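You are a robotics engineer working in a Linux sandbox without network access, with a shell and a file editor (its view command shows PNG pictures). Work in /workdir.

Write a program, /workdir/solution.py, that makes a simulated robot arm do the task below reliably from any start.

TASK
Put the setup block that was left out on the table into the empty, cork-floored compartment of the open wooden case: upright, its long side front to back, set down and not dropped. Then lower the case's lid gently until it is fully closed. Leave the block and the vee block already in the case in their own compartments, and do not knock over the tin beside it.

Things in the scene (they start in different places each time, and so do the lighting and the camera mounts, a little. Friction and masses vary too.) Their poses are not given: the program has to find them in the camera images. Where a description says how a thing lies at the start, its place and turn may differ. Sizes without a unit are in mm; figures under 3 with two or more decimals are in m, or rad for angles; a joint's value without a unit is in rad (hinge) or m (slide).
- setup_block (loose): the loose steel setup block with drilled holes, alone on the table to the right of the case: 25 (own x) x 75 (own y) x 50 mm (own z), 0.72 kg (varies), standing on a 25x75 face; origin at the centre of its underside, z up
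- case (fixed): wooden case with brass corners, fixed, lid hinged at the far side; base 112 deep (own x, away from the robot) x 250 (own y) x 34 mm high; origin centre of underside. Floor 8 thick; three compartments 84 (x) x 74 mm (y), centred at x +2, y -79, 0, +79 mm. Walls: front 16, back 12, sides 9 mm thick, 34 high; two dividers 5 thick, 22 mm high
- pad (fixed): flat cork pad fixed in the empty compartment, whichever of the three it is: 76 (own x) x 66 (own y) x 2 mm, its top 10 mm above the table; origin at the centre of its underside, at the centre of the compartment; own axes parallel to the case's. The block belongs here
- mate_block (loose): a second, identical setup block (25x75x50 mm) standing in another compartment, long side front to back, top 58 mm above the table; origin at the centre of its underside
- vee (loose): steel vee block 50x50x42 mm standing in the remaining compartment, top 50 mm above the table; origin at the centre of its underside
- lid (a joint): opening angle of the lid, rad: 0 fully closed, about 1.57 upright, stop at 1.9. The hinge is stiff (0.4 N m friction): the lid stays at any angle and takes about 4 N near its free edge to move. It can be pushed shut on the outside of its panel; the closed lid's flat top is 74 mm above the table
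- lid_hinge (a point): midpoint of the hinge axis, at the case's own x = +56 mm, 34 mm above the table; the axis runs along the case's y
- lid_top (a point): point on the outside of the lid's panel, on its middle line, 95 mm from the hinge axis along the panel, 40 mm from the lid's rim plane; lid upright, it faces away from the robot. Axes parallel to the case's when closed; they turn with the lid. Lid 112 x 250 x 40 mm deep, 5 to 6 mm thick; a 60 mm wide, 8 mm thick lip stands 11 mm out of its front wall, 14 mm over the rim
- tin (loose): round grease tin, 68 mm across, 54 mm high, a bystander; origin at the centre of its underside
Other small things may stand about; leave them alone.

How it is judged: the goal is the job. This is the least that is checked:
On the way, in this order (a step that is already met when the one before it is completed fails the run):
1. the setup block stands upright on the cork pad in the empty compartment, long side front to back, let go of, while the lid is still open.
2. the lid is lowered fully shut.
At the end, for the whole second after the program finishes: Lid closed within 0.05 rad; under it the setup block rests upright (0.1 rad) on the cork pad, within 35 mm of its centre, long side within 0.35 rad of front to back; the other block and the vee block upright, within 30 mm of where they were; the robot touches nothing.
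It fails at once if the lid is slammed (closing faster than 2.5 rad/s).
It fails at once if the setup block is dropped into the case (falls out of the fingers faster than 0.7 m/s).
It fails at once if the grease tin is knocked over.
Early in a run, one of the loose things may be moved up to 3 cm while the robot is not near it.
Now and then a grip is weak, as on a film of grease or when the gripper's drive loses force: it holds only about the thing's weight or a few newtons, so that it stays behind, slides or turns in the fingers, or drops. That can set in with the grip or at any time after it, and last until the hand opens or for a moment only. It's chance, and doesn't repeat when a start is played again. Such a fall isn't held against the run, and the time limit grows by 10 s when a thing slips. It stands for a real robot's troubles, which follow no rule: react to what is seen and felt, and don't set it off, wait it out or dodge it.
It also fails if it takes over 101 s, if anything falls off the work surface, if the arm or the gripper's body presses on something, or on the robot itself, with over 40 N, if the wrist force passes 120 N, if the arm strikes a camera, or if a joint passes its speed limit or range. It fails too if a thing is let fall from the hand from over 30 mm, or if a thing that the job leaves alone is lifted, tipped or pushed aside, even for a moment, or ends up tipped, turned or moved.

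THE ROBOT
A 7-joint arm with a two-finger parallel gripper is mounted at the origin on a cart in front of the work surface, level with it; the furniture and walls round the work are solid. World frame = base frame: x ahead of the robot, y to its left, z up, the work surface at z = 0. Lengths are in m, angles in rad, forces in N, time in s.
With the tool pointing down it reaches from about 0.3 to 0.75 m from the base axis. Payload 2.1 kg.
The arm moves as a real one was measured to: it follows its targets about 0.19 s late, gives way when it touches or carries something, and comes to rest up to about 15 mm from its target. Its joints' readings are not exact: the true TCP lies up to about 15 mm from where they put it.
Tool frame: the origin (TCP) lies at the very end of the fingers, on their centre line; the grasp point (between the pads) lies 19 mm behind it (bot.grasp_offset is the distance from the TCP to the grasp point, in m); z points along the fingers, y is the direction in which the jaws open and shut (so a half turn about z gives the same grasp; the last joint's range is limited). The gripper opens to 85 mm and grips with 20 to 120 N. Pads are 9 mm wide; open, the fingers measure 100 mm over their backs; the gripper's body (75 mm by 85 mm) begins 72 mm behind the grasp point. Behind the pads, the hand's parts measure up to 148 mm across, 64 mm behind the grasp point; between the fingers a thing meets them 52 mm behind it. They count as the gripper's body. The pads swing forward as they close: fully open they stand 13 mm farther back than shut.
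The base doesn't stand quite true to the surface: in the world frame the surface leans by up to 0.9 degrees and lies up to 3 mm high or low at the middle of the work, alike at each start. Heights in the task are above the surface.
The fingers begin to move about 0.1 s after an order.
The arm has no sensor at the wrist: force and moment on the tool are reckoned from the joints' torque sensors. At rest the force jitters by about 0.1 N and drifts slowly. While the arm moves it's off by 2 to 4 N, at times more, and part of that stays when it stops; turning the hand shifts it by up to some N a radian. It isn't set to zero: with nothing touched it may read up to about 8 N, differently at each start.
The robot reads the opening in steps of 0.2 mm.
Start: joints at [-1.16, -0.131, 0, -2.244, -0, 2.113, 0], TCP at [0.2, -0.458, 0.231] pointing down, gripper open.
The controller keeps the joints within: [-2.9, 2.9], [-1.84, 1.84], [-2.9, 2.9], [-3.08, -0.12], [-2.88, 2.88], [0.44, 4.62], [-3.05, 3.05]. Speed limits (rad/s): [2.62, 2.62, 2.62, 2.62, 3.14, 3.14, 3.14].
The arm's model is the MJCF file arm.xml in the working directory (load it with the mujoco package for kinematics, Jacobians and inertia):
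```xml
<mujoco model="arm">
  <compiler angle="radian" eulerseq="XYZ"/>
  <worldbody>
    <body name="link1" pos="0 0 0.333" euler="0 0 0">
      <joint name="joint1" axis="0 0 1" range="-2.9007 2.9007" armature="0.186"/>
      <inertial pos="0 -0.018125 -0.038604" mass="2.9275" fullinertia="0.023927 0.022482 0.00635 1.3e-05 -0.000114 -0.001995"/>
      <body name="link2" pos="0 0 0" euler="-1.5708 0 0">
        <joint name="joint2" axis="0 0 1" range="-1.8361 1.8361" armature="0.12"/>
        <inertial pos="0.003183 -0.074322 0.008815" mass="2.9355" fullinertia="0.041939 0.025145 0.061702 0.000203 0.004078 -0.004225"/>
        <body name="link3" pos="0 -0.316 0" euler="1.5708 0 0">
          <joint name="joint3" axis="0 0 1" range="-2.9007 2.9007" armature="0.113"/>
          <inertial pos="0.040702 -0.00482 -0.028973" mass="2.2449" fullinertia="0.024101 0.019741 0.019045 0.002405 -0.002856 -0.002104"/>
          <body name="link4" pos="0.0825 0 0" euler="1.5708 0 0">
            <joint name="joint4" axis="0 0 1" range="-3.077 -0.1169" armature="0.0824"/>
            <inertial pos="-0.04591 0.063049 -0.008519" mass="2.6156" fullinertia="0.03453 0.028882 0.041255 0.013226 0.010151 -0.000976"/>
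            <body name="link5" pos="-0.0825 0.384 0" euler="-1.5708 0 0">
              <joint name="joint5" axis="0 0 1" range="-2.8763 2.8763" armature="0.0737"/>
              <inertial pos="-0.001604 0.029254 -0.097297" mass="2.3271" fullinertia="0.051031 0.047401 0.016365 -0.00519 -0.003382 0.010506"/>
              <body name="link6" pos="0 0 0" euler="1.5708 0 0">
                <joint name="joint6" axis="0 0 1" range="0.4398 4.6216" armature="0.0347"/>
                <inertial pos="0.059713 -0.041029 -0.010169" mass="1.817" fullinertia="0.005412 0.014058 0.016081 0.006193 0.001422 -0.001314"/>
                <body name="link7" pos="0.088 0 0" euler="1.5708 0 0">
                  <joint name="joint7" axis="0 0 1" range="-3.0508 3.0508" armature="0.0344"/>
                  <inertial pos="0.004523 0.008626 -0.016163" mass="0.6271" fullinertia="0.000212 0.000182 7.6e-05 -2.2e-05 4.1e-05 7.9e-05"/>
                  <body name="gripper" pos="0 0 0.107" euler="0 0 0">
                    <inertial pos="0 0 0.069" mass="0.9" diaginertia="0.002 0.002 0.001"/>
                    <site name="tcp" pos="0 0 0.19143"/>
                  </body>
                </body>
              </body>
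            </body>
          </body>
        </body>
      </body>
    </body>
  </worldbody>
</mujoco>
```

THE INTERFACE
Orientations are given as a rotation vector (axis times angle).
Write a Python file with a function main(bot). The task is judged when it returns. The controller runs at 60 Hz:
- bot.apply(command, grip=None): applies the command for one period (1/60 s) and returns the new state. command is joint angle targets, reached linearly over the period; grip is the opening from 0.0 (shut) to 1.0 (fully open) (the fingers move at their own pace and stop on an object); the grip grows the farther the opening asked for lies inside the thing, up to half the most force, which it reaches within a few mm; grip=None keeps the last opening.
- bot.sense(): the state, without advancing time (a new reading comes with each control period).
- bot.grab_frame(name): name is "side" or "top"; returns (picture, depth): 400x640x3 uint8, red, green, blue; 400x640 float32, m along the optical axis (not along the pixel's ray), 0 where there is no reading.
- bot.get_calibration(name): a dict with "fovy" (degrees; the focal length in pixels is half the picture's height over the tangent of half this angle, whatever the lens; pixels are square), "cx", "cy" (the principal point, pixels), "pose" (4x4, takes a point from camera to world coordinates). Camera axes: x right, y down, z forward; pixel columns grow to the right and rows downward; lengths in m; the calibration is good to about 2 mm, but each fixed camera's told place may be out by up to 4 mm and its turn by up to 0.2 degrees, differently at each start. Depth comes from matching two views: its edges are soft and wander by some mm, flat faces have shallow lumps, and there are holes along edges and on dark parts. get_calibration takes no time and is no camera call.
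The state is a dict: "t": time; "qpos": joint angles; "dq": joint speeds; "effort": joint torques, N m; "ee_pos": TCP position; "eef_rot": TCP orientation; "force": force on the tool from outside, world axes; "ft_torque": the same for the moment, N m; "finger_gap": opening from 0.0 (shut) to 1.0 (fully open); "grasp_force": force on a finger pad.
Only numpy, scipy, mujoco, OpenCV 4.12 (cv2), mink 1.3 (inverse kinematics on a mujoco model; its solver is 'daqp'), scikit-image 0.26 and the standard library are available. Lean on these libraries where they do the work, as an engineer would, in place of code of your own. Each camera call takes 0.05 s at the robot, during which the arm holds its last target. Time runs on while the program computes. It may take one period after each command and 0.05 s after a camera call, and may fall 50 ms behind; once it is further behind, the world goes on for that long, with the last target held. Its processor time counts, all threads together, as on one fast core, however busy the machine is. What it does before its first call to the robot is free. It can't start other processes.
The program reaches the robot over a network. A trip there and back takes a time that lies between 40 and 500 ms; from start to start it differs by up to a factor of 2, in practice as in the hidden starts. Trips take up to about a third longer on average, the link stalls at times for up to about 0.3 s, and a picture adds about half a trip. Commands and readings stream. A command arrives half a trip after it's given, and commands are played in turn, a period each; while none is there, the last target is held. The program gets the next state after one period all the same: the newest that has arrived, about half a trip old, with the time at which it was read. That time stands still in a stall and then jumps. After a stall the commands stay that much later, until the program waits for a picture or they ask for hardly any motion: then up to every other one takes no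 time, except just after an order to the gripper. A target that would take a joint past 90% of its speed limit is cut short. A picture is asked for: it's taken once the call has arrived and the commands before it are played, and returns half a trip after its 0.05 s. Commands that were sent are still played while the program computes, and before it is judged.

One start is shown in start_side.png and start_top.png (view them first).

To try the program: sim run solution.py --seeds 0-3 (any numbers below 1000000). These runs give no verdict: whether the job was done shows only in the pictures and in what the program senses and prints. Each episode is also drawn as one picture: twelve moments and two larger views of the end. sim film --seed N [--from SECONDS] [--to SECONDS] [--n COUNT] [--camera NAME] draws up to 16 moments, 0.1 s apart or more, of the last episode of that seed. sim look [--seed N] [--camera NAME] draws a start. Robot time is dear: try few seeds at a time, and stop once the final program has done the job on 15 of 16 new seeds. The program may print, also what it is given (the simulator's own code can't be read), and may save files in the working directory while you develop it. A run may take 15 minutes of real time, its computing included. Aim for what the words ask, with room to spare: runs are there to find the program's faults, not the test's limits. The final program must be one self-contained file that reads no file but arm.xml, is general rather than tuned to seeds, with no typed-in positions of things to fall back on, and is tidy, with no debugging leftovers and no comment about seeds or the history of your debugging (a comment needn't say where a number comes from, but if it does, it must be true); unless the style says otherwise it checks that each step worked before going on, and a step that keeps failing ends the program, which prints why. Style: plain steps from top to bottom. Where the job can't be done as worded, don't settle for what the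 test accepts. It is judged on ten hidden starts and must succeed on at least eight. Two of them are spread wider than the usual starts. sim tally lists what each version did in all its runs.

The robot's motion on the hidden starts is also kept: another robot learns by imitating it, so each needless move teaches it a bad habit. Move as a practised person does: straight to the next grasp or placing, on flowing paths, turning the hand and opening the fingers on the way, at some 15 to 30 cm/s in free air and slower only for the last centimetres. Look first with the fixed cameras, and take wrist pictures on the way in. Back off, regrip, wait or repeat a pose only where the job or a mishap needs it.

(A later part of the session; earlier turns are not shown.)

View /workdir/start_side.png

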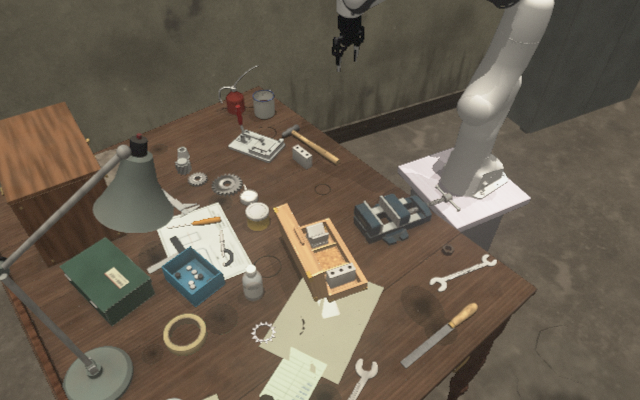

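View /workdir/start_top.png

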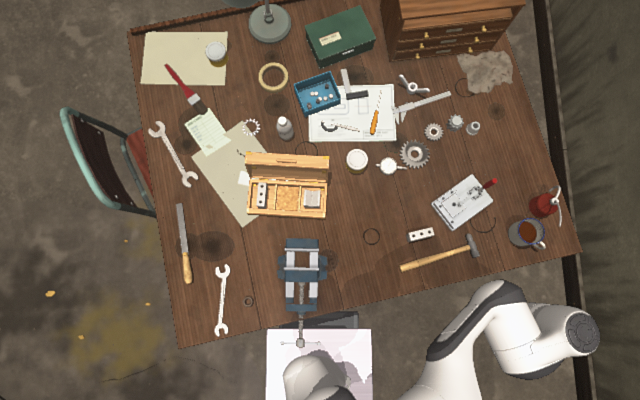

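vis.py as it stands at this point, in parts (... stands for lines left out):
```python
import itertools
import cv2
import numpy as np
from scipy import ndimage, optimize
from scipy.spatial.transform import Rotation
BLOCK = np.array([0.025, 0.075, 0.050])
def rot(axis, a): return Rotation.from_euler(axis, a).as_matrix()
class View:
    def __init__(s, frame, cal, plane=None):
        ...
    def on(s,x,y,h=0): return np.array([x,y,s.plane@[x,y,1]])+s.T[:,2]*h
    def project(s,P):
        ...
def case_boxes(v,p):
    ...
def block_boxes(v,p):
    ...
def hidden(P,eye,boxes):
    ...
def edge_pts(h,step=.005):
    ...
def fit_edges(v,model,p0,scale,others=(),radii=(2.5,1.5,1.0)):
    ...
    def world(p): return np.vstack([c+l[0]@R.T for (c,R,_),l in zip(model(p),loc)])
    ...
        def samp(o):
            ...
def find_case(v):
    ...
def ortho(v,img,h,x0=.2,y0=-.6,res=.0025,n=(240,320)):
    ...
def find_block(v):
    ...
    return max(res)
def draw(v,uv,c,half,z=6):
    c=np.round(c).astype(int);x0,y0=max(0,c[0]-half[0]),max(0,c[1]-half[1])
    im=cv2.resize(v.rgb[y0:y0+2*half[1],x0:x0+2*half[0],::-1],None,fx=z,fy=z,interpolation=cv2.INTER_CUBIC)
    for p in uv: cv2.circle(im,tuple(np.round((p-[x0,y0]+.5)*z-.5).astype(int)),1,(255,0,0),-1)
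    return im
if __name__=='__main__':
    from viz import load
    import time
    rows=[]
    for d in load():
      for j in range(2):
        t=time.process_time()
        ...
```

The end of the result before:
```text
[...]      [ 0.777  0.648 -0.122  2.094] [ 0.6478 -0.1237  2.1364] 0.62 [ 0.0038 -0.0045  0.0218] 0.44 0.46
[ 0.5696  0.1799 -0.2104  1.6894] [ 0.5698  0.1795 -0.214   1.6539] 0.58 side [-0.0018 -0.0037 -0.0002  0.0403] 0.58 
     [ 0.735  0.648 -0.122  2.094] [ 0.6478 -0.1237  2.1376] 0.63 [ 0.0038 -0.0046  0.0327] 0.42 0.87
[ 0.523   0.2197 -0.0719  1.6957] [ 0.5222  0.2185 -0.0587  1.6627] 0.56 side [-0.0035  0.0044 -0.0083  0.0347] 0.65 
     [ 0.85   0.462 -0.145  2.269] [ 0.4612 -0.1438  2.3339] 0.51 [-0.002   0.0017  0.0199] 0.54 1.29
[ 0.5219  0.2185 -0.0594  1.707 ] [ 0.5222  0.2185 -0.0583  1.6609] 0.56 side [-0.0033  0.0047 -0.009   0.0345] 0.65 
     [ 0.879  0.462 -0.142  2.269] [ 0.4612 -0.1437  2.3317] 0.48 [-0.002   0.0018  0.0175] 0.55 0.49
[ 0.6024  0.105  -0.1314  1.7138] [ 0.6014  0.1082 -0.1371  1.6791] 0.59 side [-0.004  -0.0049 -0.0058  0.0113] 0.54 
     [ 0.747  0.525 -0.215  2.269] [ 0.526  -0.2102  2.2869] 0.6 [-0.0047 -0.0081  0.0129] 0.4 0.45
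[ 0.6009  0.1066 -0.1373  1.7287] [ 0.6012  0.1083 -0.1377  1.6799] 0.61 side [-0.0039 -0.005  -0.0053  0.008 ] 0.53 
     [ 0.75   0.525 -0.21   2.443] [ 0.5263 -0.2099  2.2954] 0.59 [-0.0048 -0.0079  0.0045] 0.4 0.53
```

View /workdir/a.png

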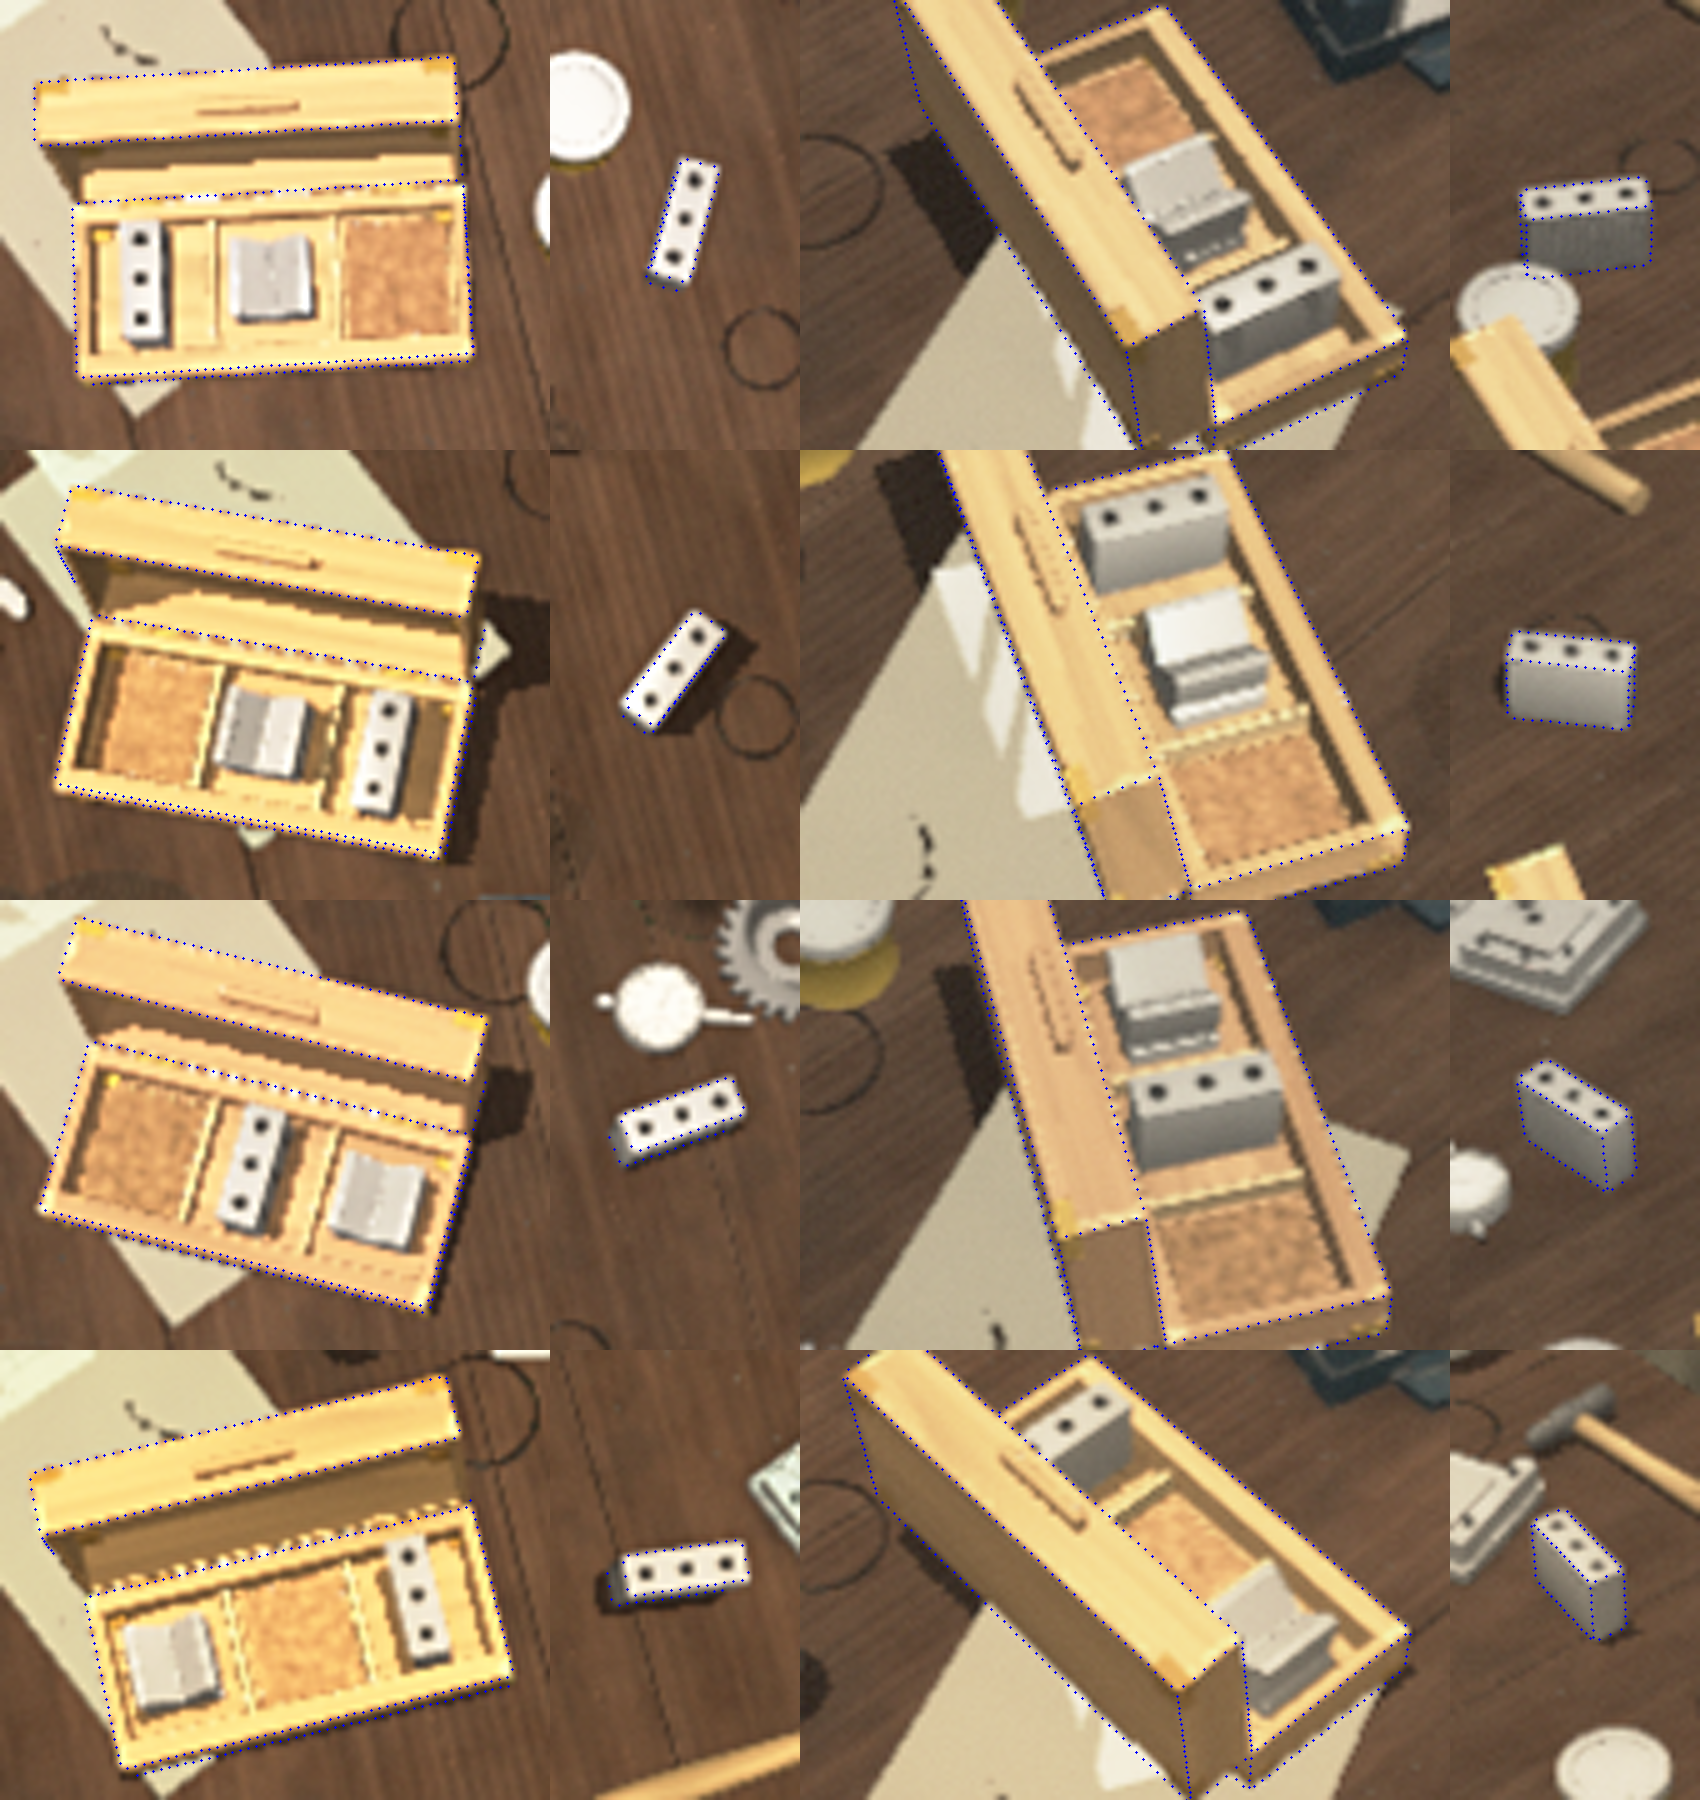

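```bash
cd /workdir; mkdir -p ex; python - <<'E'
src=open('vis.py').read().split("if __name__")[0]
open('ex1.py','w').write(src+'''
import mujoco, mink, pickle, time
model=mujoco.MjModel.from_xml_path('arm.xml')
def down(yaw): return rot('z',yaw)@np.diag([1.,-1,-1])
def main(bot):
    cfg=mink.Configuration(model);task=mink.FrameTask('tcp','site',1.,.5,lm_damping=1e-4);post=mink.PostureTask(model,[0,0,.02,0,0,0,0]);post.set_target(np.zeros(7))
    s=bot.sense();cfg.update(s['qpos']);log=[];pics=[]
    cur=[np.array(s['ee_pos']),-1.16]
    def step(p,yaw,g=None):
        task.set_target(mink.SE3.from_rotation_and_translation(mink.SO3.from_matrix(down(yaw)),p))
        for _ in range(2): cfg.integrate_inplace(mink.solve_ik(cfg,[task,post],1.,'daqp',1e-6),1.)
        s=bot.apply(cfg.q,g);log.append((cfg.q.copy(),p.copy(),yaw,g,s));return s
    def move(p,yaw,T,g=None):
        p0,y0=cur
        for u in np.linspace(0,1,int(T*60)+1)[1:]:
            u=u**3*(10-15*u+6*u*u);s=step(p0+(p-p0)*u,y0+(yaw-y0)*u,g)
        cur[:]=[p,yaw];return s
    def wait(T,g=None): return move(cur[0],cur[1],T,g)
    def pic(tag,n):
        f=bot.grab_frame(n);pics.append((tag,n,f,bot.sense(),len(log)));return f
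    cal={n:bot.get_calibration(n) for n in ('top','side')}
    v=View(pic('0','top'),cal['top']);pic('0','side')
    p,_,_=fit_edges(v,lambda p:case_boxes(v,p),find_case(v),np.array([.005,.005,.03,.08]))
    b,_,_=fit_edges(v,lambda p:block_boxes(v,p),find_block(v)[1:],np.array([.005,.005,.1]))
    R=rot('z',p[2]);L=(v.pts-v.on(*p[:2]))@R
    hs=[np.nanpercentile(v.h[(abs(L[...,0])<.025)&(abs(L[...,1]-y)<.025)],85) for y in (-.079,0,.079)]
    slot=v.on(*p[:2])+R@[.002,(-.079,0,.079)[np.argmin(hs)],0]
    yaw=(b[2]+np.pi/2+2.2)%np.pi-2.2
    print(p,b,hs,yaw)
    move(v.on(b[0],b[1],.075),yaw,2.);s=wait(1.2);pic('hover','side');pic('hover','top')
    e=v.on(b[0],b[1],.075)-s['ee_pos'];print('err',e)
    move(v.on(b[0],b[1],.022)+e,yaw,1.,.75);wait(.6);pic('low','side');s=wait(1.2,0.);print(s['finger_gap'],s['grasp_force']);pic('grip','side')
    move(v.on(b[0],b[1],.11)+e,yaw,1.);wait(.6);pic('lift','side')
    move(slot+[-.004,0,.11],p[2],2.);s=wait(1.);pic('over','side');e=slot+[0,0,.11]-s['ee_pos'];print('err',e)
    move(slot+[-.004,0,.08]+e,p[2],.8);s=wait(1.);pic('over2','side');pic('over2','top');print(slot+[0,0,.08]-s['ee_pos'])
    f0=s['force'][2]
    for i in range(200):
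        cur[0]=cur[0]-[0,0,.025/60];s=step(*cur)
        if s['force'][2]-f0>14:break
    s=wait(1.);print(s['ee_pos']-slot,s['force']);pic('down','side')
    wait(1.,.55);move(cur[0]+[0,0,.18],cur[1],1.5);wait(.5);pic('up','side');wait(1.,0.);pic('shut','side')
    pickle.dump(dict(log=log,pics=pics,cal=cal,p=p,b=b,slot=slot),open(f'ex/{p[0]:.3f}_{p[1]:.3f}.pkl','wb'))
''')
E
sim run ex1.py --seeds 0-2; ls ex pics
```

```text
seed 0: ran (28.82 s, 0.68 s of it while the program computed)
  peaks (forces smoothed over 0.04 s; joint_speed as a share of its limit): {'wrist_N': 92.81, 'joint_speed': 0.98}
  printed:
    [ 0.56070542  0.19110203 -0.24342268  1.64377304] [ 0.58630468 -0.2338505   0.34081658] [np.float64(0.044328042710459044), np.float64(0.054092490226736775), np.float64(0.01008393928741731)] -1.229979751300669
    err [ 0.00370799 -0.00141118  0.00158552]
    0.26988290398126463 60.56769824827143
    err [0.02822428 0.24168729 0.00181797]
    [-0.01946687 -0.23012056  0.01190328]
    [0.01859062 0.23040938 0.02941784] [-6.03138289 -2.87248376  9.09746427]
seed 1: ran (28.68 s, 0.81 s of it while the program computed)
  peaks (forces smoothed over 0.04 s; joint_speed as a share of its limit): {'wrist_N': 14.01, 'joint_speed': 0.33}
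  printed:
    [0.55721235 0.15963043 0.22138265 1.69549588] [ 0.47660653 -0.30390169  0.12038904] [np.float64(0.05786853262869919), np.float64(0.01556954376031031), np.float64(0.04413291014743606)] -1.4504072913242547
    err [ 0.00549257 -0.00331062  0.00071032]
    0.2718969555035129 60.68573718547675
    err [0.01077716 0.00143344 0.01440036]
    [ 0.00308961  0.00015802 -0.001054  ]
    [-0.00046155  0.00076647  0.03186133] [-4.68361092 -0.02458512 12.34471887]
seed 2: ran (28.21 s, 0.78 s of it while the program computed)
  peaks (forces smoothed over 0.04 s; joint_speed as a share of its limit): {'wrist_N': 16.32, 'joint_speed': 0.35}
  printed:
    [ 0.53818611  0.2344032  -0.20761709  1.72182605] [ 0.46405007 -0.11256957  0.8820511 ] [np.float64(0.055187852020685615), np.float64(0.045855601692078946), np.float64(0.01256610473954105)] -0.6887452260038716
    err [ 0.00607167 -0.00041623  0.0006229 ]
    0.26988290398126463 60.21007671595726
    err [0.01012782 0.00380215 0.01591506]
    [ 0.00175747  0.00044201 -0.00062652]
    [-0.00392942 -0.00146182  0.03563619] [-8.12611733 -0.58753349 12.89510908]
seed 0 drawn, picture: /workdir/pics/film_11_0.png
seed 1 drawn, picture: /workdir/pics/film_11_1.png
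seed 2 drawn, picture: /workdir/pics/film_11_2.png
3 run
ex:
0.538_0.234.pkl
0.557_0.160.pkl
0.561_0.191.pkl

pics:
film_11_0.png
film_11_1.png
film_11_2.png
```

View /workdir/pics/film_11_0.png

```bash
cd /workdir; cat > t2.py <<'E'
import pickle,numpy as np,glob,cv2
np.set_printoptions(precision=3,suppress=True,linewidth=200)
for f in ['ex/0.561_0.191.pkl','ex/0.557_0.160.pkl']:
    d=pickle.load(open(f,'rb'));print(f,d['slot'],[(p[0],p[4],p[3]['t']) for p in d['pics']])
    for i,(q,p,y,g,s) in enumerate(d['log']):
        if i%15==0 and (i<800 and i>330 or '557' in f):print(i,round(s['t'],2),p,1000*(s['ee_pos']-p).round(4),s['force'].round(1),s['ft_torque'].round(2),round(s['finger_gap'],2),round(s['grasp_force']),(q-s['qpos']))
E
python t2.py; python -c "import matplotlib"
```

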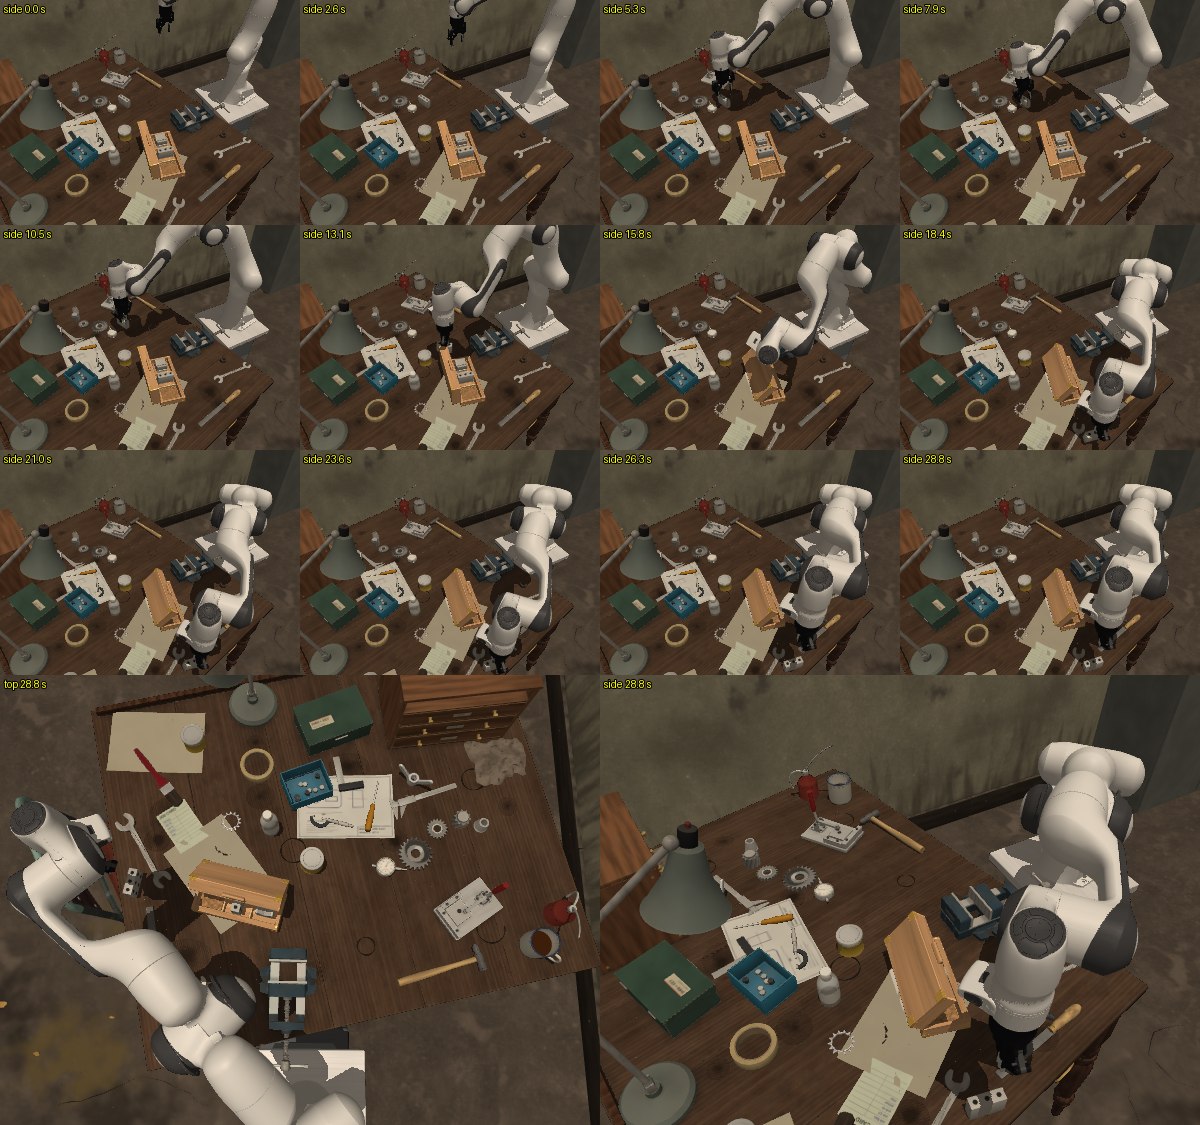

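```text
ex/0.561_0.191.pkl [ 0.582  0.267 -0.001] [('0', 0, 0.4417), ('0', 0, 0.9667), ('hover', 192, 5.1333), ('hover', 192, 5.5667), ('low', 288, 7.7), ('grip', 360, 9.3667), ('lift', 456, 11.4417), ('over', 636, 14.8917), ('over2', 744, 17.175), ('over2', 744, 17.675), ('down', 975, 22.025), ('up', 1155, 25.6167), ('shut', 1215, 27.2917)]
345 8.68 [ 0.59  -0.235  0.022] [-4.8  2.4  0. ] [-0.9  2.7 -1.8] [0.52 0.32 0.11] 0.27 61 [ 0.009  0.007 -0.008  0.009 -0.     0.008  0.014]
360 9.38 [ 0.59  -0.235  0.022] [-4.8  2.4 -0. ] [-0.7  2.7 -1.8] [0.55 0.31 0.1 ] 0.27 61 [ 0.009  0.007 -0.008  0.009 -0.     0.008  0.014]
375 9.6 [ 0.59  -0.235  0.033] [ -4.9   2.4 -10.7] [-0.8  2.6 -1.7] [0.54 0.32 0.09] 0.27 61 [ 0.009 -0.013 -0.008  0.009 -0.    -0.011  0.014]
390 9.82 [ 0.591 -0.235  0.069] [ -5.1   2.4 -46.8] [-0.8  2.6 -1.8] [0.5  0.32 0.1 ] 0.27 61 [ 0.009 -0.075 -0.008  0.015 -0.    -0.079  0.014]
405 10.14 [ 0.591 -0.235  0.103] [ -5.    2.2 -80. ] [ -0.    2.1 -11. ] [0.31 0.05 0.08] 0.27 60 [ 0.009 -0.127 -0.008  0.029 -0.    -0.146  0.014]
420 10.38 [ 0.591 -0.235  0.11 ] [ -3.5   1.5 -74.8] [  0.4   1.5 -13.7] [0.23 0.02 0.07] 0.27 59 [ 0.009 -0.122 -0.008  0.019 -0.    -0.125  0.014]
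435 10.62 [ 0.591 -0.235  0.11 ] [  0.3  -0.1 -36.6] [  1.4   1.5 -10.6] [ 0.23 -0.14  0.07] 0.27 59 [ 0.009 -0.064 -0.008  0.002 -0.    -0.055  0.014]
450 10.89 [ 0.591 -0.235  0.11 ] [ -0.4   0.1 -19.2] [  1.1   1.6 -10.2] [ 0.25 -0.14  0.08] 0.27 59 [ 0.009 -0.033 -0.008  0.    -0.    -0.025  0.014]
465 11.58 [ 0.591 -0.233  0.11 ] [ -1.3  -2.1 -19.5] [  1.4   1.4 -11.2] [ 0.2  -0.18  0.06] 0.27 59 [ 0.013 -0.036 -0.008 -0.004 -0.    -0.02   0.013]
480 11.85 [ 0.59  -0.203  0.11 ] [ -0.5 -32.  -19.4] [  1.4   1.4 -11.2] [ 0.23 -0.19  0.05] 0.27 59 [ 0.057 -0.066 -0.008 -0.051 -0.    -0.003 -0.001]
495 12.08 [ 0.588 -0.13   0.11 ] [   1.9 -102.8  -19.5] [  0.8  -0.3 -10.4] [-0.08 -0.13  0.03] 0.27 59 [ 0.167 -0.124 -0.008 -0.139 -0.     0.028 -0.031]
510 12.34 [ 0.585 -0.023  0.11 ] [   6.2 -178.   -23.7] [ -0.1  -1.  -10.1] [-0.2  -0.04  0.06] 0.27 60 [ 0.297 -0.158 -0.008 -0.182 -0.     0.051 -0.062]
525 12.61 [0.582 0.093 0.109] [  10.6 -207.   -23.7] [  0.7  -1.  -11.1] [-0.22 -0.21 -0.01] 0.27 60 [ 0.358 -0.1   -0.009 -0.092 -0.     0.031 -0.074]
540 12.84 [0.58  0.191 0.109] [   9.1 -210.7  -21.6] [ -0.9  -1.2 -10.6] [-0.23  0.07  0.  ] 0.27 59 [ 0.365 -0.005 -0.012  0.047 -0.    -0.013 -0.092]
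555 13.11 [0.578 0.249 0.109] [   4.1 -221.8  -16.3] [ -7.8 -42.1   0.2] [-9.82  1.7   0.16] 0.25 130 [ 0.304  0.071  0.036  0.151  0.061 -0.039 -0.068]
570 13.36 [0.578 0.267 0.109] [  -2.2 -240.   -12.3] [-16.4 -75.4  -2.6] [-17.75   3.61   0.57] 0.25 147 [ 0.244  0.092  0.095  0.17   0.134 -0.003 -0.003]
585 13.58 [0.578 0.267 0.109] [  -9.2 -241.3   -9. ] [-20.7 -89.2  -1.5] [-20.97   4.49   1.13] 0.25 151 [0.187 0.083 0.129 0.146 0.188 0.061 0.034]
600 13.85 [0.578 0.267 0.109] [ -12.  -242.1   -6.5] [-20.  -89.9  -0.5] [-20.79   4.25   1.63] 0.25 150 [0.159 0.066 0.142 0.114 0.215 0.117 0.055]
615 14.04 [0.578 0.267 0.109] [ -14.1 -243.    -4.6] [-19.6 -85.7  -1.4] [-19.69   3.97   1.74] 0.25 149 [0.147 0.059 0.142 0.1   0.246 0.147 0.055]
630 14.28 [0.578 0.267 0.109] [ -18.8 -242.9   -2.8] [-19.  -82.5   1.2] [-18.76   3.94   1.91] 0.25 153 [0.132 0.054 0.142 0.089 0.27  0.183 0.055]
645 15.08 [0.58  0.283 0.107] [ -40.1 -254.6    1.8] [-19.  -76.8  -3.4] [-16.68   3.8    2.5 ] 0.25 153 [0.129 0.07  0.132 0.105 0.299 0.269 0.075]
660 15.3 [0.593 0.398 0.094] [ -67.8 -365.4   14. ] [-19.  -76.6  -4.3] [-16.42   3.45   3.26] 0.25 147 [0.258 0.291 0.122 0.44  0.299 0.207 0.211]
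675 15.57 [0.605 0.5   0.082] [ -88.6 -466.4   28.5] [-18.7 -82.7 -15.8] [-15.5    2.17   4.12] 0.25 155 [0.327 0.581 0.114 0.936 0.347 0.08  0.274]
690 15.79 [0.606 0.509 0.081] [-111.8 -442.6   50.7] [-20.4 -69.3   1.5] [-12.34   3.25   1.51] 0.26 138 [0.221 0.458 0.075 0.79  0.442 0.396 0.156]
705 16.08 [0.606 0.509 0.081] [-105.4 -112.3  -49.2] [ -6.5   8.7 -12.6] [ 2.97  0.03 -0.38] 0.25 110 [-0.022  0.171  0.011  0.409  0.091  0.125 -0.034]
720 16.27 [0.606 0.509 0.081] [-44.9 -59.5 -40.3] [ -3.2  -1.4 -12.6] [0.66 0.27 0.15] 0.25 103 [-0.032  0.074  0.034  0.212  0.067  0.043 -0.02 ]
735 16.55 [0.606 0.509 0.081] [ -3.5 -14.4 -10.9] [ -3.2  -0.2 -10.8] [0.03 0.63 0.13] 0.25 103 [-0.001  0.021  0.008  0.061  0.016 -0.014 -0.012]
750 17.74 [0.606 0.509 0.078] [ -4.9 -10.2 -16.3] [ -4.8  -0.5 -11.8] [-0.02  0.9   0.17] 0.25 103 [-0.001  0.001  0.002  0.037  0.016 -0.009 -0.012]
765 18.02 [0.606 0.509 0.071] [ -4.9 -10.2 -10. ] [ -4.5  -0.5 -11.7] [-0.    0.89  0.16] 0.25 103 [-0.001  0.007  0.002  0.032  0.016  0.002 -0.012]
780 18.27 [0.606 0.509 0.065] [ -5.2 -10.5  -5. ] [ -4.6  -0.4 -11.3] [0.02 0.86 0.13] 0.25 103 [-0.001  0.012  0.002  0.028  0.016  0.013 -0.012]
795 18.52 [0.606 0.509 0.059] [ -6.7 -11.7  -4.9] [-3.9 -1.  -9.2] [0.01 0.7  0.13] 0.25 103 [-0.001  0.011  0.002  0.025  0.016  0.022 -0.012]
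ex/0.557_0.160.pkl [ 0.559  0.16  -0.004] [('0', 0, 0.3833), ('0', 0, 0.825), ('hover', 192, 5.025), ('hover', 192, 5.5417), ('low', 288, 7.5833), ('grip', 360, 9.2333), ('lift', 456, 11.275), ('over', 636, 14.7083), ('over2', 744, 16.9583), ('over2', 744, 17.3917), ('down', 1004, 22.1583), ('up', 1184, 25.6333), ('shut', 1244, 27.1)]
0 1.32 [ 0.2   -0.458  0.231] [-0.  0.  0.] [-0.4 -2.1 -0.5] [-0.02  0.01 -0.06] 1.0 0 [-0.    -0.001 -0.    -0.002 -0.     0.002  0.   ]
15 1.64 [ 0.205 -0.455  0.228] [-5.3 -3.   3.1] [-0.3 -2.2 -0.4] [-0.03  0.01 -0.05] 1.0 0 [ 0.012  0.     0.    -0.008 -0.     0.01   0.018]
30 1.85 [ 0.231 -0.441  0.213] [-31.2 -17.4  17.9] [-0.4 -2.2 -0.4] [-0.01  0.01 -0.05] 1.0 0 [ 0.071  0.012  0.    -0.036 -0.     0.049  0.104]
45 2.13 [ 0.28  -0.414  0.184] [-76.9 -41.9  43.6] [-2.1 -3.4  0.2] [-0.12  0.09 -0.17] 1.0 0 [ 0.176  0.05   0.    -0.065 -0.     0.122  0.26 ]
60 2.4 [ 0.343 -0.379  0.148] [-112.3  -61.1   65.2] [-1.5 -1.5 -0.2] [-0.02  0.07 -0.09] 1.0 0 [ 0.254  0.123 -0.001 -0.042 -0.     0.177  0.378]
75 2.63 [ 0.405 -0.344  0.113] [-126.8  -69.1   74.7] [-2.  -1.7  0.1] [-0.05  0.06 -0.15] 1.0 0 [ 0.278  0.202 -0.004  0.032 -0.     0.181  0.42 ]
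90 2.86 [ 0.451 -0.319  0.086] [-116.7  -61.3   69.3] [-1.2 -2.7  0.1] [-0.1   0.   -0.11] 1.0 0 [ 0.241  0.235 -0.007  0.104 -0.     0.141  0.374]
105 3.16 [ 0.474 -0.306  0.073] [-71.  -27.3  38.1] [-0.6 -2.1 -0.6] [-0.03 -0.03 -0.06] 1.0 0 [ 0.126  0.168 -0.008  0.121 -0.     0.057  0.207]
120 3.38 [ 0.477 -0.304  0.071] [-36.3  -7.3  17.3] [-2.  -1.5  0. ] [-0.06 -0.02 -0.2 ] 1.0 0 [ 0.056  0.09  -0.008  0.077 -0.     0.025  0.099]
135 3.66 [ 0.477 -0.304  0.071] [-10.4   4.5   0.8] [-0.9 -1.4 -1. ] [ 0.03 -0.04 -0.06] 1.0 0 [ 0.012  0.021 -0.008  0.025  0.     0.01   0.026]
150 3.85 [ 0.477 -0.304  0.071] [-6.6  4.  -1.4] [-1.6 -0.3 -1.9] [ 0.12 -0.04 -0.14] 1.0 0 [ 0.009  0.008 -0.008  0.013  0.     0.01   0.016]
165 4.16 [ 0.477 -0.304  0.071] [-5.5  3.3 -0.7] [-2.   0.  -2.1] [ 0.17 -0.02 -0.16] 1.0 0 [ 0.009  0.007 -0.008  0.01   0.     0.01   0.015]
180 4.39 [ 0.477 -0.304  0.071] [-5.5  3.3 -0.7] [-2.1  0.  -2.1] [ 0.16 -0.   -0.16] 1.0 0 [ 0.009  0.007 -0.008  0.01  -0.     0.01   0.015]
195 5.62 [ 0.477 -0.304  0.071] [-5.5  3.3 -0.6] [-2.1  0.  -2. ] [ 0.13 -0.01 -0.18] 1.0 0 [ 0.009  0.007 -0.008  0.01  -0.     0.01   0.015]
210 5.84 [ 0.478 -0.305  0.061] [-6.4  3.9  9. ] [-2.  -0.1 -2. ] [ 0.15 -0.02 -0.18] 1.0 0 [ 0.009  0.029 -0.008  0.012 -0.     0.029  0.015]
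225 6.08 [ 0.48  -0.306  0.038] [-8.7  5.4 31.7] [-1.9 -0.1 -1.6] [ 0.12 -0.01 -0.14] 0.75 0 [ 0.009  0.08  -0.008  0.019 -0.     0.074  0.015]
240 6.34 [ 0.482 -0.307  0.021] [-9.6  6.  40.2] [-2.5 -0.6 -0. ] [-0.   -0.   -0.18] 0.75 0 [ 0.009  0.102 -0.008  0.027 -0.     0.087  0.015]
255 6.62 [ 0.482 -0.307  0.019] [-9.1  5.8 16.6] [-0.1 -1.3  0.3] [-0.11 -0.04  0.02] 0.75 0 [ 0.009  0.053 -0.008  0.026 -0.     0.04   0.014]
270 6.85 [ 0.482 -0.307  0.019] [-7.7  5.   0.9] [-0.5 -0.8  0.5] [-0.12 -0.01 -0.02] 0.75 0 [ 0.009  0.014 -0.008  0.016 -0.     0.015  0.014]
285 7.08 [ 0.482 -0.307  0.019] [-6.1  4.  -1.1] [-0.3 -1.1  0.5] [-0.08 -0.04 -0.01] 0.75 0 [ 0.009  0.006 -0.008  0.01  -0.     0.012  0.014]
300 7.82 [ 0.482 -0.307  0.019] [-5.3  3.4 -0.4] [-1.  -1.2  0.1] [-0.04 -0.01 -0.07] 0.75 0 [ 0.009  0.006 -0.008  0.008  0.     0.012  0.014]
315 8.04 [ 0.482 -0.307  0.019] [-5.2  3.4 -0.4] [-0.9 -1.3 -0.1] [-0.06 -0.02 -0.05] 0.68 0 [ 0.009  0.006 -0.008  0.008 -0.     0.012  0.014]
330 8.27 [ 0.482 -0.307  0.019] [-4.   3.1  0.2] [-7.2 -2.4 11.6] [-0.42  1.67 -0.07] 0.29 15 [ 0.008  0.006 -0.008  0.007 -0.     0.01   0.014]
345 8.55 [ 0.482 -0.307  0.019] [-3.7  2.9  0.4] [-2.4 -0.7  2.3] [ 0.27  0.24 -0.09] 0.27 61 [ 0.008  0.006 -0.008  0.007 -0.     0.01   0.014]
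360 9.25 [ 0.482 -0.307  0.019] [-3.7  2.8  0.4] [-2.4 -0.7  2.2] [ 0.27  0.24 -0.1 ] 0.27 61 [ 0.008  0.006 -0.008  0.007 -0.     0.01   0.014]
375 9.48 [ 0.482 -0.307  0.029] [ -3.8   2.9 -10.3] [-2.4 -0.7  2.3] [ 0.27  0.24 -0.08] 0.27 61 [ 0.008 -0.016 -0.008  0.006 -0.    -0.012  0.014]
390 9.72 [ 0.483 -0.307  0.065] [ -4.2   3.  -46.3] [-2.4 -0.8  2.3] [ 0.26  0.24 -0.09] 0.27 61 [ 0.009 -0.087 -0.008  0.011 -0.    -0.088  0.014]
405 10.02 [ 0.483 -0.307  0.099] [ -4.    2.7 -79. ] [-1.7 -1.6 -8.1] [ 0.03 -0.01 -0.11] 0.27 60 [ 0.009 -0.147 -0.008  0.022 -0.    -0.159  0.015]
420 10.19 [ 0.483 -0.307  0.106] [ -2.6   1.7 -73.2] [ 0.6 -1.9 -9.1] [ 0.09 -0.08  0.08] 0.27 60 [ 0.009 -0.138 -0.008  0.015 -0.    -0.139  0.015]
435 10.48 [ 0.483 -0.307  0.106] [  1.   -0.8 -27.3] [ 0.4 -1.3 -5.9] [ 0.03 -0.09  0.04] 0.27 60 [ 0.009 -0.056 -0.008 -0.001 -0.    -0.047  0.015]
450 10.73 [ 0.483 -0.307  0.106] [  0.2  -0.3 -14.9] [ 0.5 -2.  -8.8] [ 0.14 -0.14  0.06] 0.27 60 [ 0.009 -0.03  -0.008 -0.001 -0.    -0.023  0.015]
465 11.44 [ 0.483 -0.305  0.106] [ -0.9  -2.2 -15.2] [ 0.9 -2.1 -8.1] [ 0.09 -0.1   0.09] 0.27 60 [ 0.013 -0.033 -0.008 -0.005 -0.    -0.019  0.01 ]
480 11.71 [ 0.488 -0.277  0.106] [ -5.2 -30.  -15.1] [ 0.9 -2.  -8.2] [ 0.08 -0.11  0.1 ] 0.27 60 [ 0.059 -0.06  -0.008 -0.045 -0.    -0.006 -0.043]
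495 11.96 [ 0.498 -0.209  0.106] [-14.8 -95.9 -15.4] [ 0.2 -3.8 -7.1] [-0.15 -0.04  0.09] 0.27 60 [ 0.174 -0.113 -0.008 -0.12  -0.     0.017 -0.167]
510 12.22 [ 0.514 -0.11   0.106] [ -23.5 -169.   -19.2] [-0.5 -4.  -7.2] [-0.18 -0.06 -0.01] 0.27 60 [ 0.315 -0.146 -0.008 -0.157 -0.     0.033 -0.305]
525 12.43 [ 0.53  -0.002  0.106] [ -32.  -228.9  -19.8] [-1.6 -5.8 -5.3] [-0.5  -0.01 -0.12] 0.27 60 [ 0.439 -0.105 -0.008 -0.098 -0.     0.028 -0.395]
540 12.72 [0.544 0.089 0.106] [ -27.9 -207.7  -17.6] [ 0.5 -2.8 -7.3] [-0.03 -0.1  -0.06] 0.27 60 [ 0.4   -0.001 -0.011  0.044 -0.    -0.007 -0.386]
555 12.97 [0.553 0.143 0.106] [ -25.1 -149.4  -16.1] [ 2.7  0.4 -7.1] [ 0.17 -0.16  0.09] 0.27 60 [ 0.281  0.06  -0.015  0.129 -0.    -0.035 -0.323]
570 13.21 [0.555 0.16  0.106] [-24.1 -75.6 -11.8] [ 0.7  2.4 -5.6] [ 0.23 -0.    0.1 ] 0.27 60 [ 0.139  0.069 -0.015  0.132 -0.    -0.043 -0.201]
585 13.46 [0.555 0.16  0.106] [-14.8 -17.9 -10.9] [ 2.   4.3 -5.6] [ 0.29 -0.07  0.26] 0.27 60 [ 0.04   0.027 -0.015  0.073 -0.    -0.042 -0.086]
600 13.72 [0.555 0.16  0.106] [ -9.1   1.  -14. ] [ 1.1  3.8 -7.2] [0.21 0.07 0.25] 0.27 60 [ 0.01  -0.006 -0.015  0.033 -0.    -0.034 -0.033]
615 13.88 [0.555 0.16  0.106] [ -7.4  -0.1 -14.7] [ 1.1  4.5 -7.8] [0.13 0.13 0.36] 0.27 60 [ 0.01  -0.011 -0.013  0.027 -0.    -0.031 -0.022]
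630 14.2 [0.555 0.16  0.106] [ -6.8  -1.4 -14.4] [ 1.   5.3 -7.9] [0.13 0.15 0.45] 0.27 60 [ 0.01  -0.011 -0.01   0.025 -0.    -0.03  -0.018]
645 14.86 [0.556 0.16  0.105] [ -7.5  -1.5 -13.4] [ 0.9  5.3 -7.9] [0.16 0.15 0.44] 0.27 60 [ 0.01  -0.008 -0.01   0.027 -0.    -0.028 -0.018]
660 15.1 [0.561 0.161 0.097] [-12.6  -2.2  -6. ] [ 0.9  5.1 -7.9] [0.14 0.18 0.45] 0.27 60 [ 0.009  0.018 -0.01   0.043 -0.    -0.019 -0.019]
675 15.33 [0.566 0.161 0.091] [-17.2  -2.8   0.5] [ 0.8  5.1 -7.9] [0.16 0.17 0.44] 0.27 60 [ 0.008  0.04  -0.01   0.058 -0.    -0.01  -0.02 ]
690 15.63 [0.566 0.162 0.09 ] [-15.5  -2.4  -4.3] [ 0.5  3.7 -7. ] [0.12 0.08 0.31] 0.27 60 [ 0.008  0.024 -0.01   0.047 -0.    -0.01  -0.019]
705 15.88 [0.566 0.162 0.09 ] [-12.4  -2.2 -12. ] [-0.3  4.2 -7. ] [0.13 0.06 0.35] 0.27 60 [ 0.008 -0.002 -0.009  0.028 -0.    -0.01  -0.018]
720 16.12 [0.566 0.162 0.09 ] [-10.6  -1.8 -13.9] [-1.   3.7 -6.8] [0.13 0.06 0.28] 0.27 60 [ 0.008 -0.011 -0.009  0.021 -0.    -0.01  -0.018]
735 16.38 [0.566 0.162 0.09 ] [ -9.9  -1.6 -13.3] [-1.3  3.6 -6.9] [0.11 0.11 0.3 ] 0.27 60 [ 0.008 -0.011 -0.009  0.019 -0.    -0.01  -0.018]
750 17.52 [0.566 0.162 0.087] [ -9.9  -1.6 -10.4] [-1.3  3.6 -7.1] [0.13 0.12 0.29] 0.27 60 [ 0.008 -0.006 -0.009  0.018 -0.    -0.003 -0.018]
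765 17.77 [0.566 0.162 0.081] [-9.9 -1.6 -4.2] [-1.4  3.6 -7. ] [0.11 0.12 0.29] 0.27 60 [ 0.008  0.005 -0.009  0.016 -0.     0.01  -0.018]
780 18.02 [0.566 0.162 0.075] [-10.6  -1.8   0.4] [-1.   3.9 -6.5] [0.13 0.05 0.32] 0.27 60 [ 0.008  0.013 -0.009  0.014 -0.     0.023 -0.018]
795 18.18 [0.566 0.162 0.069] [-11.8  -2.1   2.9] [ 0.4  3.3 -5.7] [ 0.11 -0.04  0.29] 0.27 60 [ 0.008  0.018 -0.009  0.012 -0.     0.035 -0.018]
810 18.43 [0.566 0.162 0.062] [-11.8  -2.1   2.6] [-0.   3.  -5.3] [ 0.11 -0.11  0.26] 0.27 60 [ 0.008  0.017 -0.009  0.01  -0.     0.036 -0.018]
825 18.76 [0.566 0.162 0.056] [-11.4  -1.9   0.9] [ 1.1  2.5 -5.7] [ 0.1  -0.09  0.23] 0.27 60 [ 0.008  0.012 -0.009  0.009 -0.     0.033 -0.018]
840 19.02 [0.566 0.162 0.05 ] [-11.1  -1.8   0.6] [ 1.1  2.  -5.4] [ 0.05 -0.11  0.16] 0.27 60 [ 0.008  0.011 -0.009  0.008 -0.     0.033 -0.018]
855 19.27 [0.566 0.162 0.044] [-10.9  -1.7   0.8] [ 1.8  1.9 -5.5] [ 0.05 -0.16  0.16] 0.27 60 [ 0.008  0.011 -0.009  0.008 -0.     0.033 -0.018]
870 19.46 [0.566 0.162 0.037] [-10.8  -1.7   2.5] [ 2.3  1.9 -5.6] [ 0.06 -0.12  0.17] 0.27 60 [ 0.008  0.014 -0.009  0.007 -0.     0.037 -0.018]
885 19.74 [0.566 0.162 0.031] [-10.7  -1.6   1.8] [ 1.1  2.  -5.8] [ 0.07 -0.09  0.17] 0.27 60 [ 0.008  0.013 -0.009  0.007 -0.     0.035 -0.018]
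900 20.0 [0.566 0.162 0.025] [-10.1  -1.5   3.6] [ 0.7  1.9 -3.9] [0.05 0.02 0.16] 0.27 60 [ 0.008  0.016 -0.009  0.007 -0.     0.037 -0.018]
915 20.25 [0.566 0.162 0.019] [-9.  -1.2  9.5] [-1.2  1.4 -0.6] [-0.05  0.37  0.14] 0.27 60 [ 0.008  0.028 -0.009  0.008 -0.     0.044 -0.018]
930 20.51 [0.566 0.162 0.012] [-8.4 -1.  15.6] [-2.1  1.2  2.5] [-0.15  0.71  0.14] 0.27 61 [ 0.008  0.04  -0.009  0.009 -0.     0.053 -0.018]
945 20.73 [0.566 0.162 0.007] [-8.  -0.9 20.9] [-3.2  0.5  6.1] [-0.26  0.98  0.12] 0.27 61 [ 0.008  0.051 -0.009  0.01  -0.     0.062 -0.018]
960 20.97 [0.566 0.162 0.007] [-7.6 -0.8 20.9] [-4.1  0.3  9.7] [-0.36  1.33  0.11] 0.27 61 [ 0.008  0.051 -0.009  0.01  -0.     0.06  -0.018]
975 21.27 [0.566 0.162 0.007] [-7.2 -0.7 20.8] [-4.6 -0.1 12.3] [-0.47  1.6   0.09] 0.27 62 [ 0.008  0.05  -0.009  0.01  -0.     0.058 -0.018]
990 21.52 [0.566 0.162 0.007] [-7.3 -0.7 20.8] [-4.6 -0.1 12.3] [-0.45  1.61  0.1 ] 0.27 62 [ 0.008  0.05  -0.009  0.01  -0.     0.058 -0.018]
1005 22.18 [0.566 0.162 0.007] [-7.2 -0.7 20.8] [-4.7 -0.2 12.3] [-0.45  1.6   0.09] 0.27 62 [ 0.008  0.05  -0.009  0.01  -0.     0.058 -0.018]
1020 22.45 [0.566 0.162 0.007] [-7.2 -0.7 20.8] [-4.7 -0.2 12.3] [-0.46  1.61  0.08] 0.27 62 [ 0.008  0.05  -0.009  0.01  -0.     0.058 -0.018]
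1035 22.71 [0.566 0.162 0.007] [-5.7 -0.3 12.5] [ 2.5 -5.7  9.3] [-2.86 -0.35  0.41] 0.5 6 [ 0.008  0.033 -0.009  0.01   0.     0.035 -0.018]
1050 22.91 [0.566 0.162 0.007] [-4.5 -5.9  4. ] [-1.5  1.1  8.3] [-0.76  1.13  0.25] 0.55 4 [ 0.008  0.016 -0.001  0.01   0.004  0.019 -0.015]
1065 23.23 [0.566 0.162 0.007] [-4.5 -5.9  4.1] [-1.2  1.3  8.7] [-0.79  0.99  0.27] 0.55 4 [ 0.008  0.016 -0.001  0.01   0.004  0.019 -0.015]
1080 23.47 [0.566 0.162 0.016] [-4.5 -5.9 -4.9] [-1.2  1.3  8.9] [-0.8   1.    0.28] 0.55 4 [ 0.008 -0.003 -0.001  0.008  0.004  0.002 -0.015]
1095 23.63 [0.566 0.162 0.051] [ -4.5  -5.9 -39.8] [-1.3  1.3  8.7] [-0.8   0.98  0.27] 0.55 4 [ 0.008 -0.073 -0.001  0.008  0.004 -0.068 -0.015]
1110 23.97 [0.566 0.162 0.104] [ -1.8  -4.4 -90.9] [ 1.7  3.7 -1.6] [0.13 0.09 0.31] 0.55 0 [ 0.007 -0.167 -0.001  0.021  0.004 -0.182 -0.015]
1125 24.22 [0.566 0.162 0.155] [   4.7   -1.3 -113.1] [ 1.4  4.3 -2.6] [0.17 0.2  0.38] 0.55 0 [ 0.005 -0.197 -0.001  0.043  0.004 -0.243 -0.015]
1140 24.47 [0.566 0.162 0.183] [  7.2  -0.7 -86.2] [ 1.   3.4 -2.9] [0.15 0.26 0.3 ] 0.55 0 [ 0.005 -0.136 -0.001  0.052  0.004 -0.194 -0.015]
1155 24.68 [0.566 0.162 0.187] [  6.5  -1.  -44.4] [ 1.7  4.6 -1. ] [0.16 0.14 0.37] 0.55 0 [ 0.005 -0.067 -0.001  0.033  0.004 -0.108 -0.015]
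1170 24.97 [0.566 0.162 0.187] [ 4.3 -1.8 -8. ] [ 2.   4.  -1.9] [0.16 0.22 0.34] 0.55 0 [ 0.005 -0.012 -0.001  0.009  0.004 -0.031 -0.015]
1185 25.67 [0.566 0.162 0.187] [ 3.1 -2.1 -4.9] [ 2.9  4.2 -1.4] [0.13 0.1  0.37] 0.55 0 [ 0.005 -0.007 -0.001  0.006  0.004 -0.02  -0.015]
1200 25.83 [0.566 0.162 0.187] [ 3.1 -2.1 -4.9] [ 2.8  4.2 -1.4] [0.14 0.09 0.36] 0.55 0 [ 0.005 -0.007 -0.001  0.006  0.004 -0.02  -0.015]
1215 26.18 [0.566 0.162 0.187] [ 3.1 -2.1 -5. ] [ 2.8  4.2 -1.5] [0.16 0.1  0.36] 0.38 0 [ 0.005 -0.007 -0.001  0.006  0.004 -0.02  -0.015]
1230 26.42 [0.566 0.162 0.187] [ 3.1 -2.1 -5. ] [ 2.8  4.2 -1.5] [0.17 0.1  0.36] 0.0 0 [ 0.005 -0.007 -0.001  0.006  0.004 -0.02  -0.015]
Traceback (most recent call last):
  File "<string>", line 1, in <module>
    import matplotlib
ModuleNotFoundError: No module named 'matplotlib'
```

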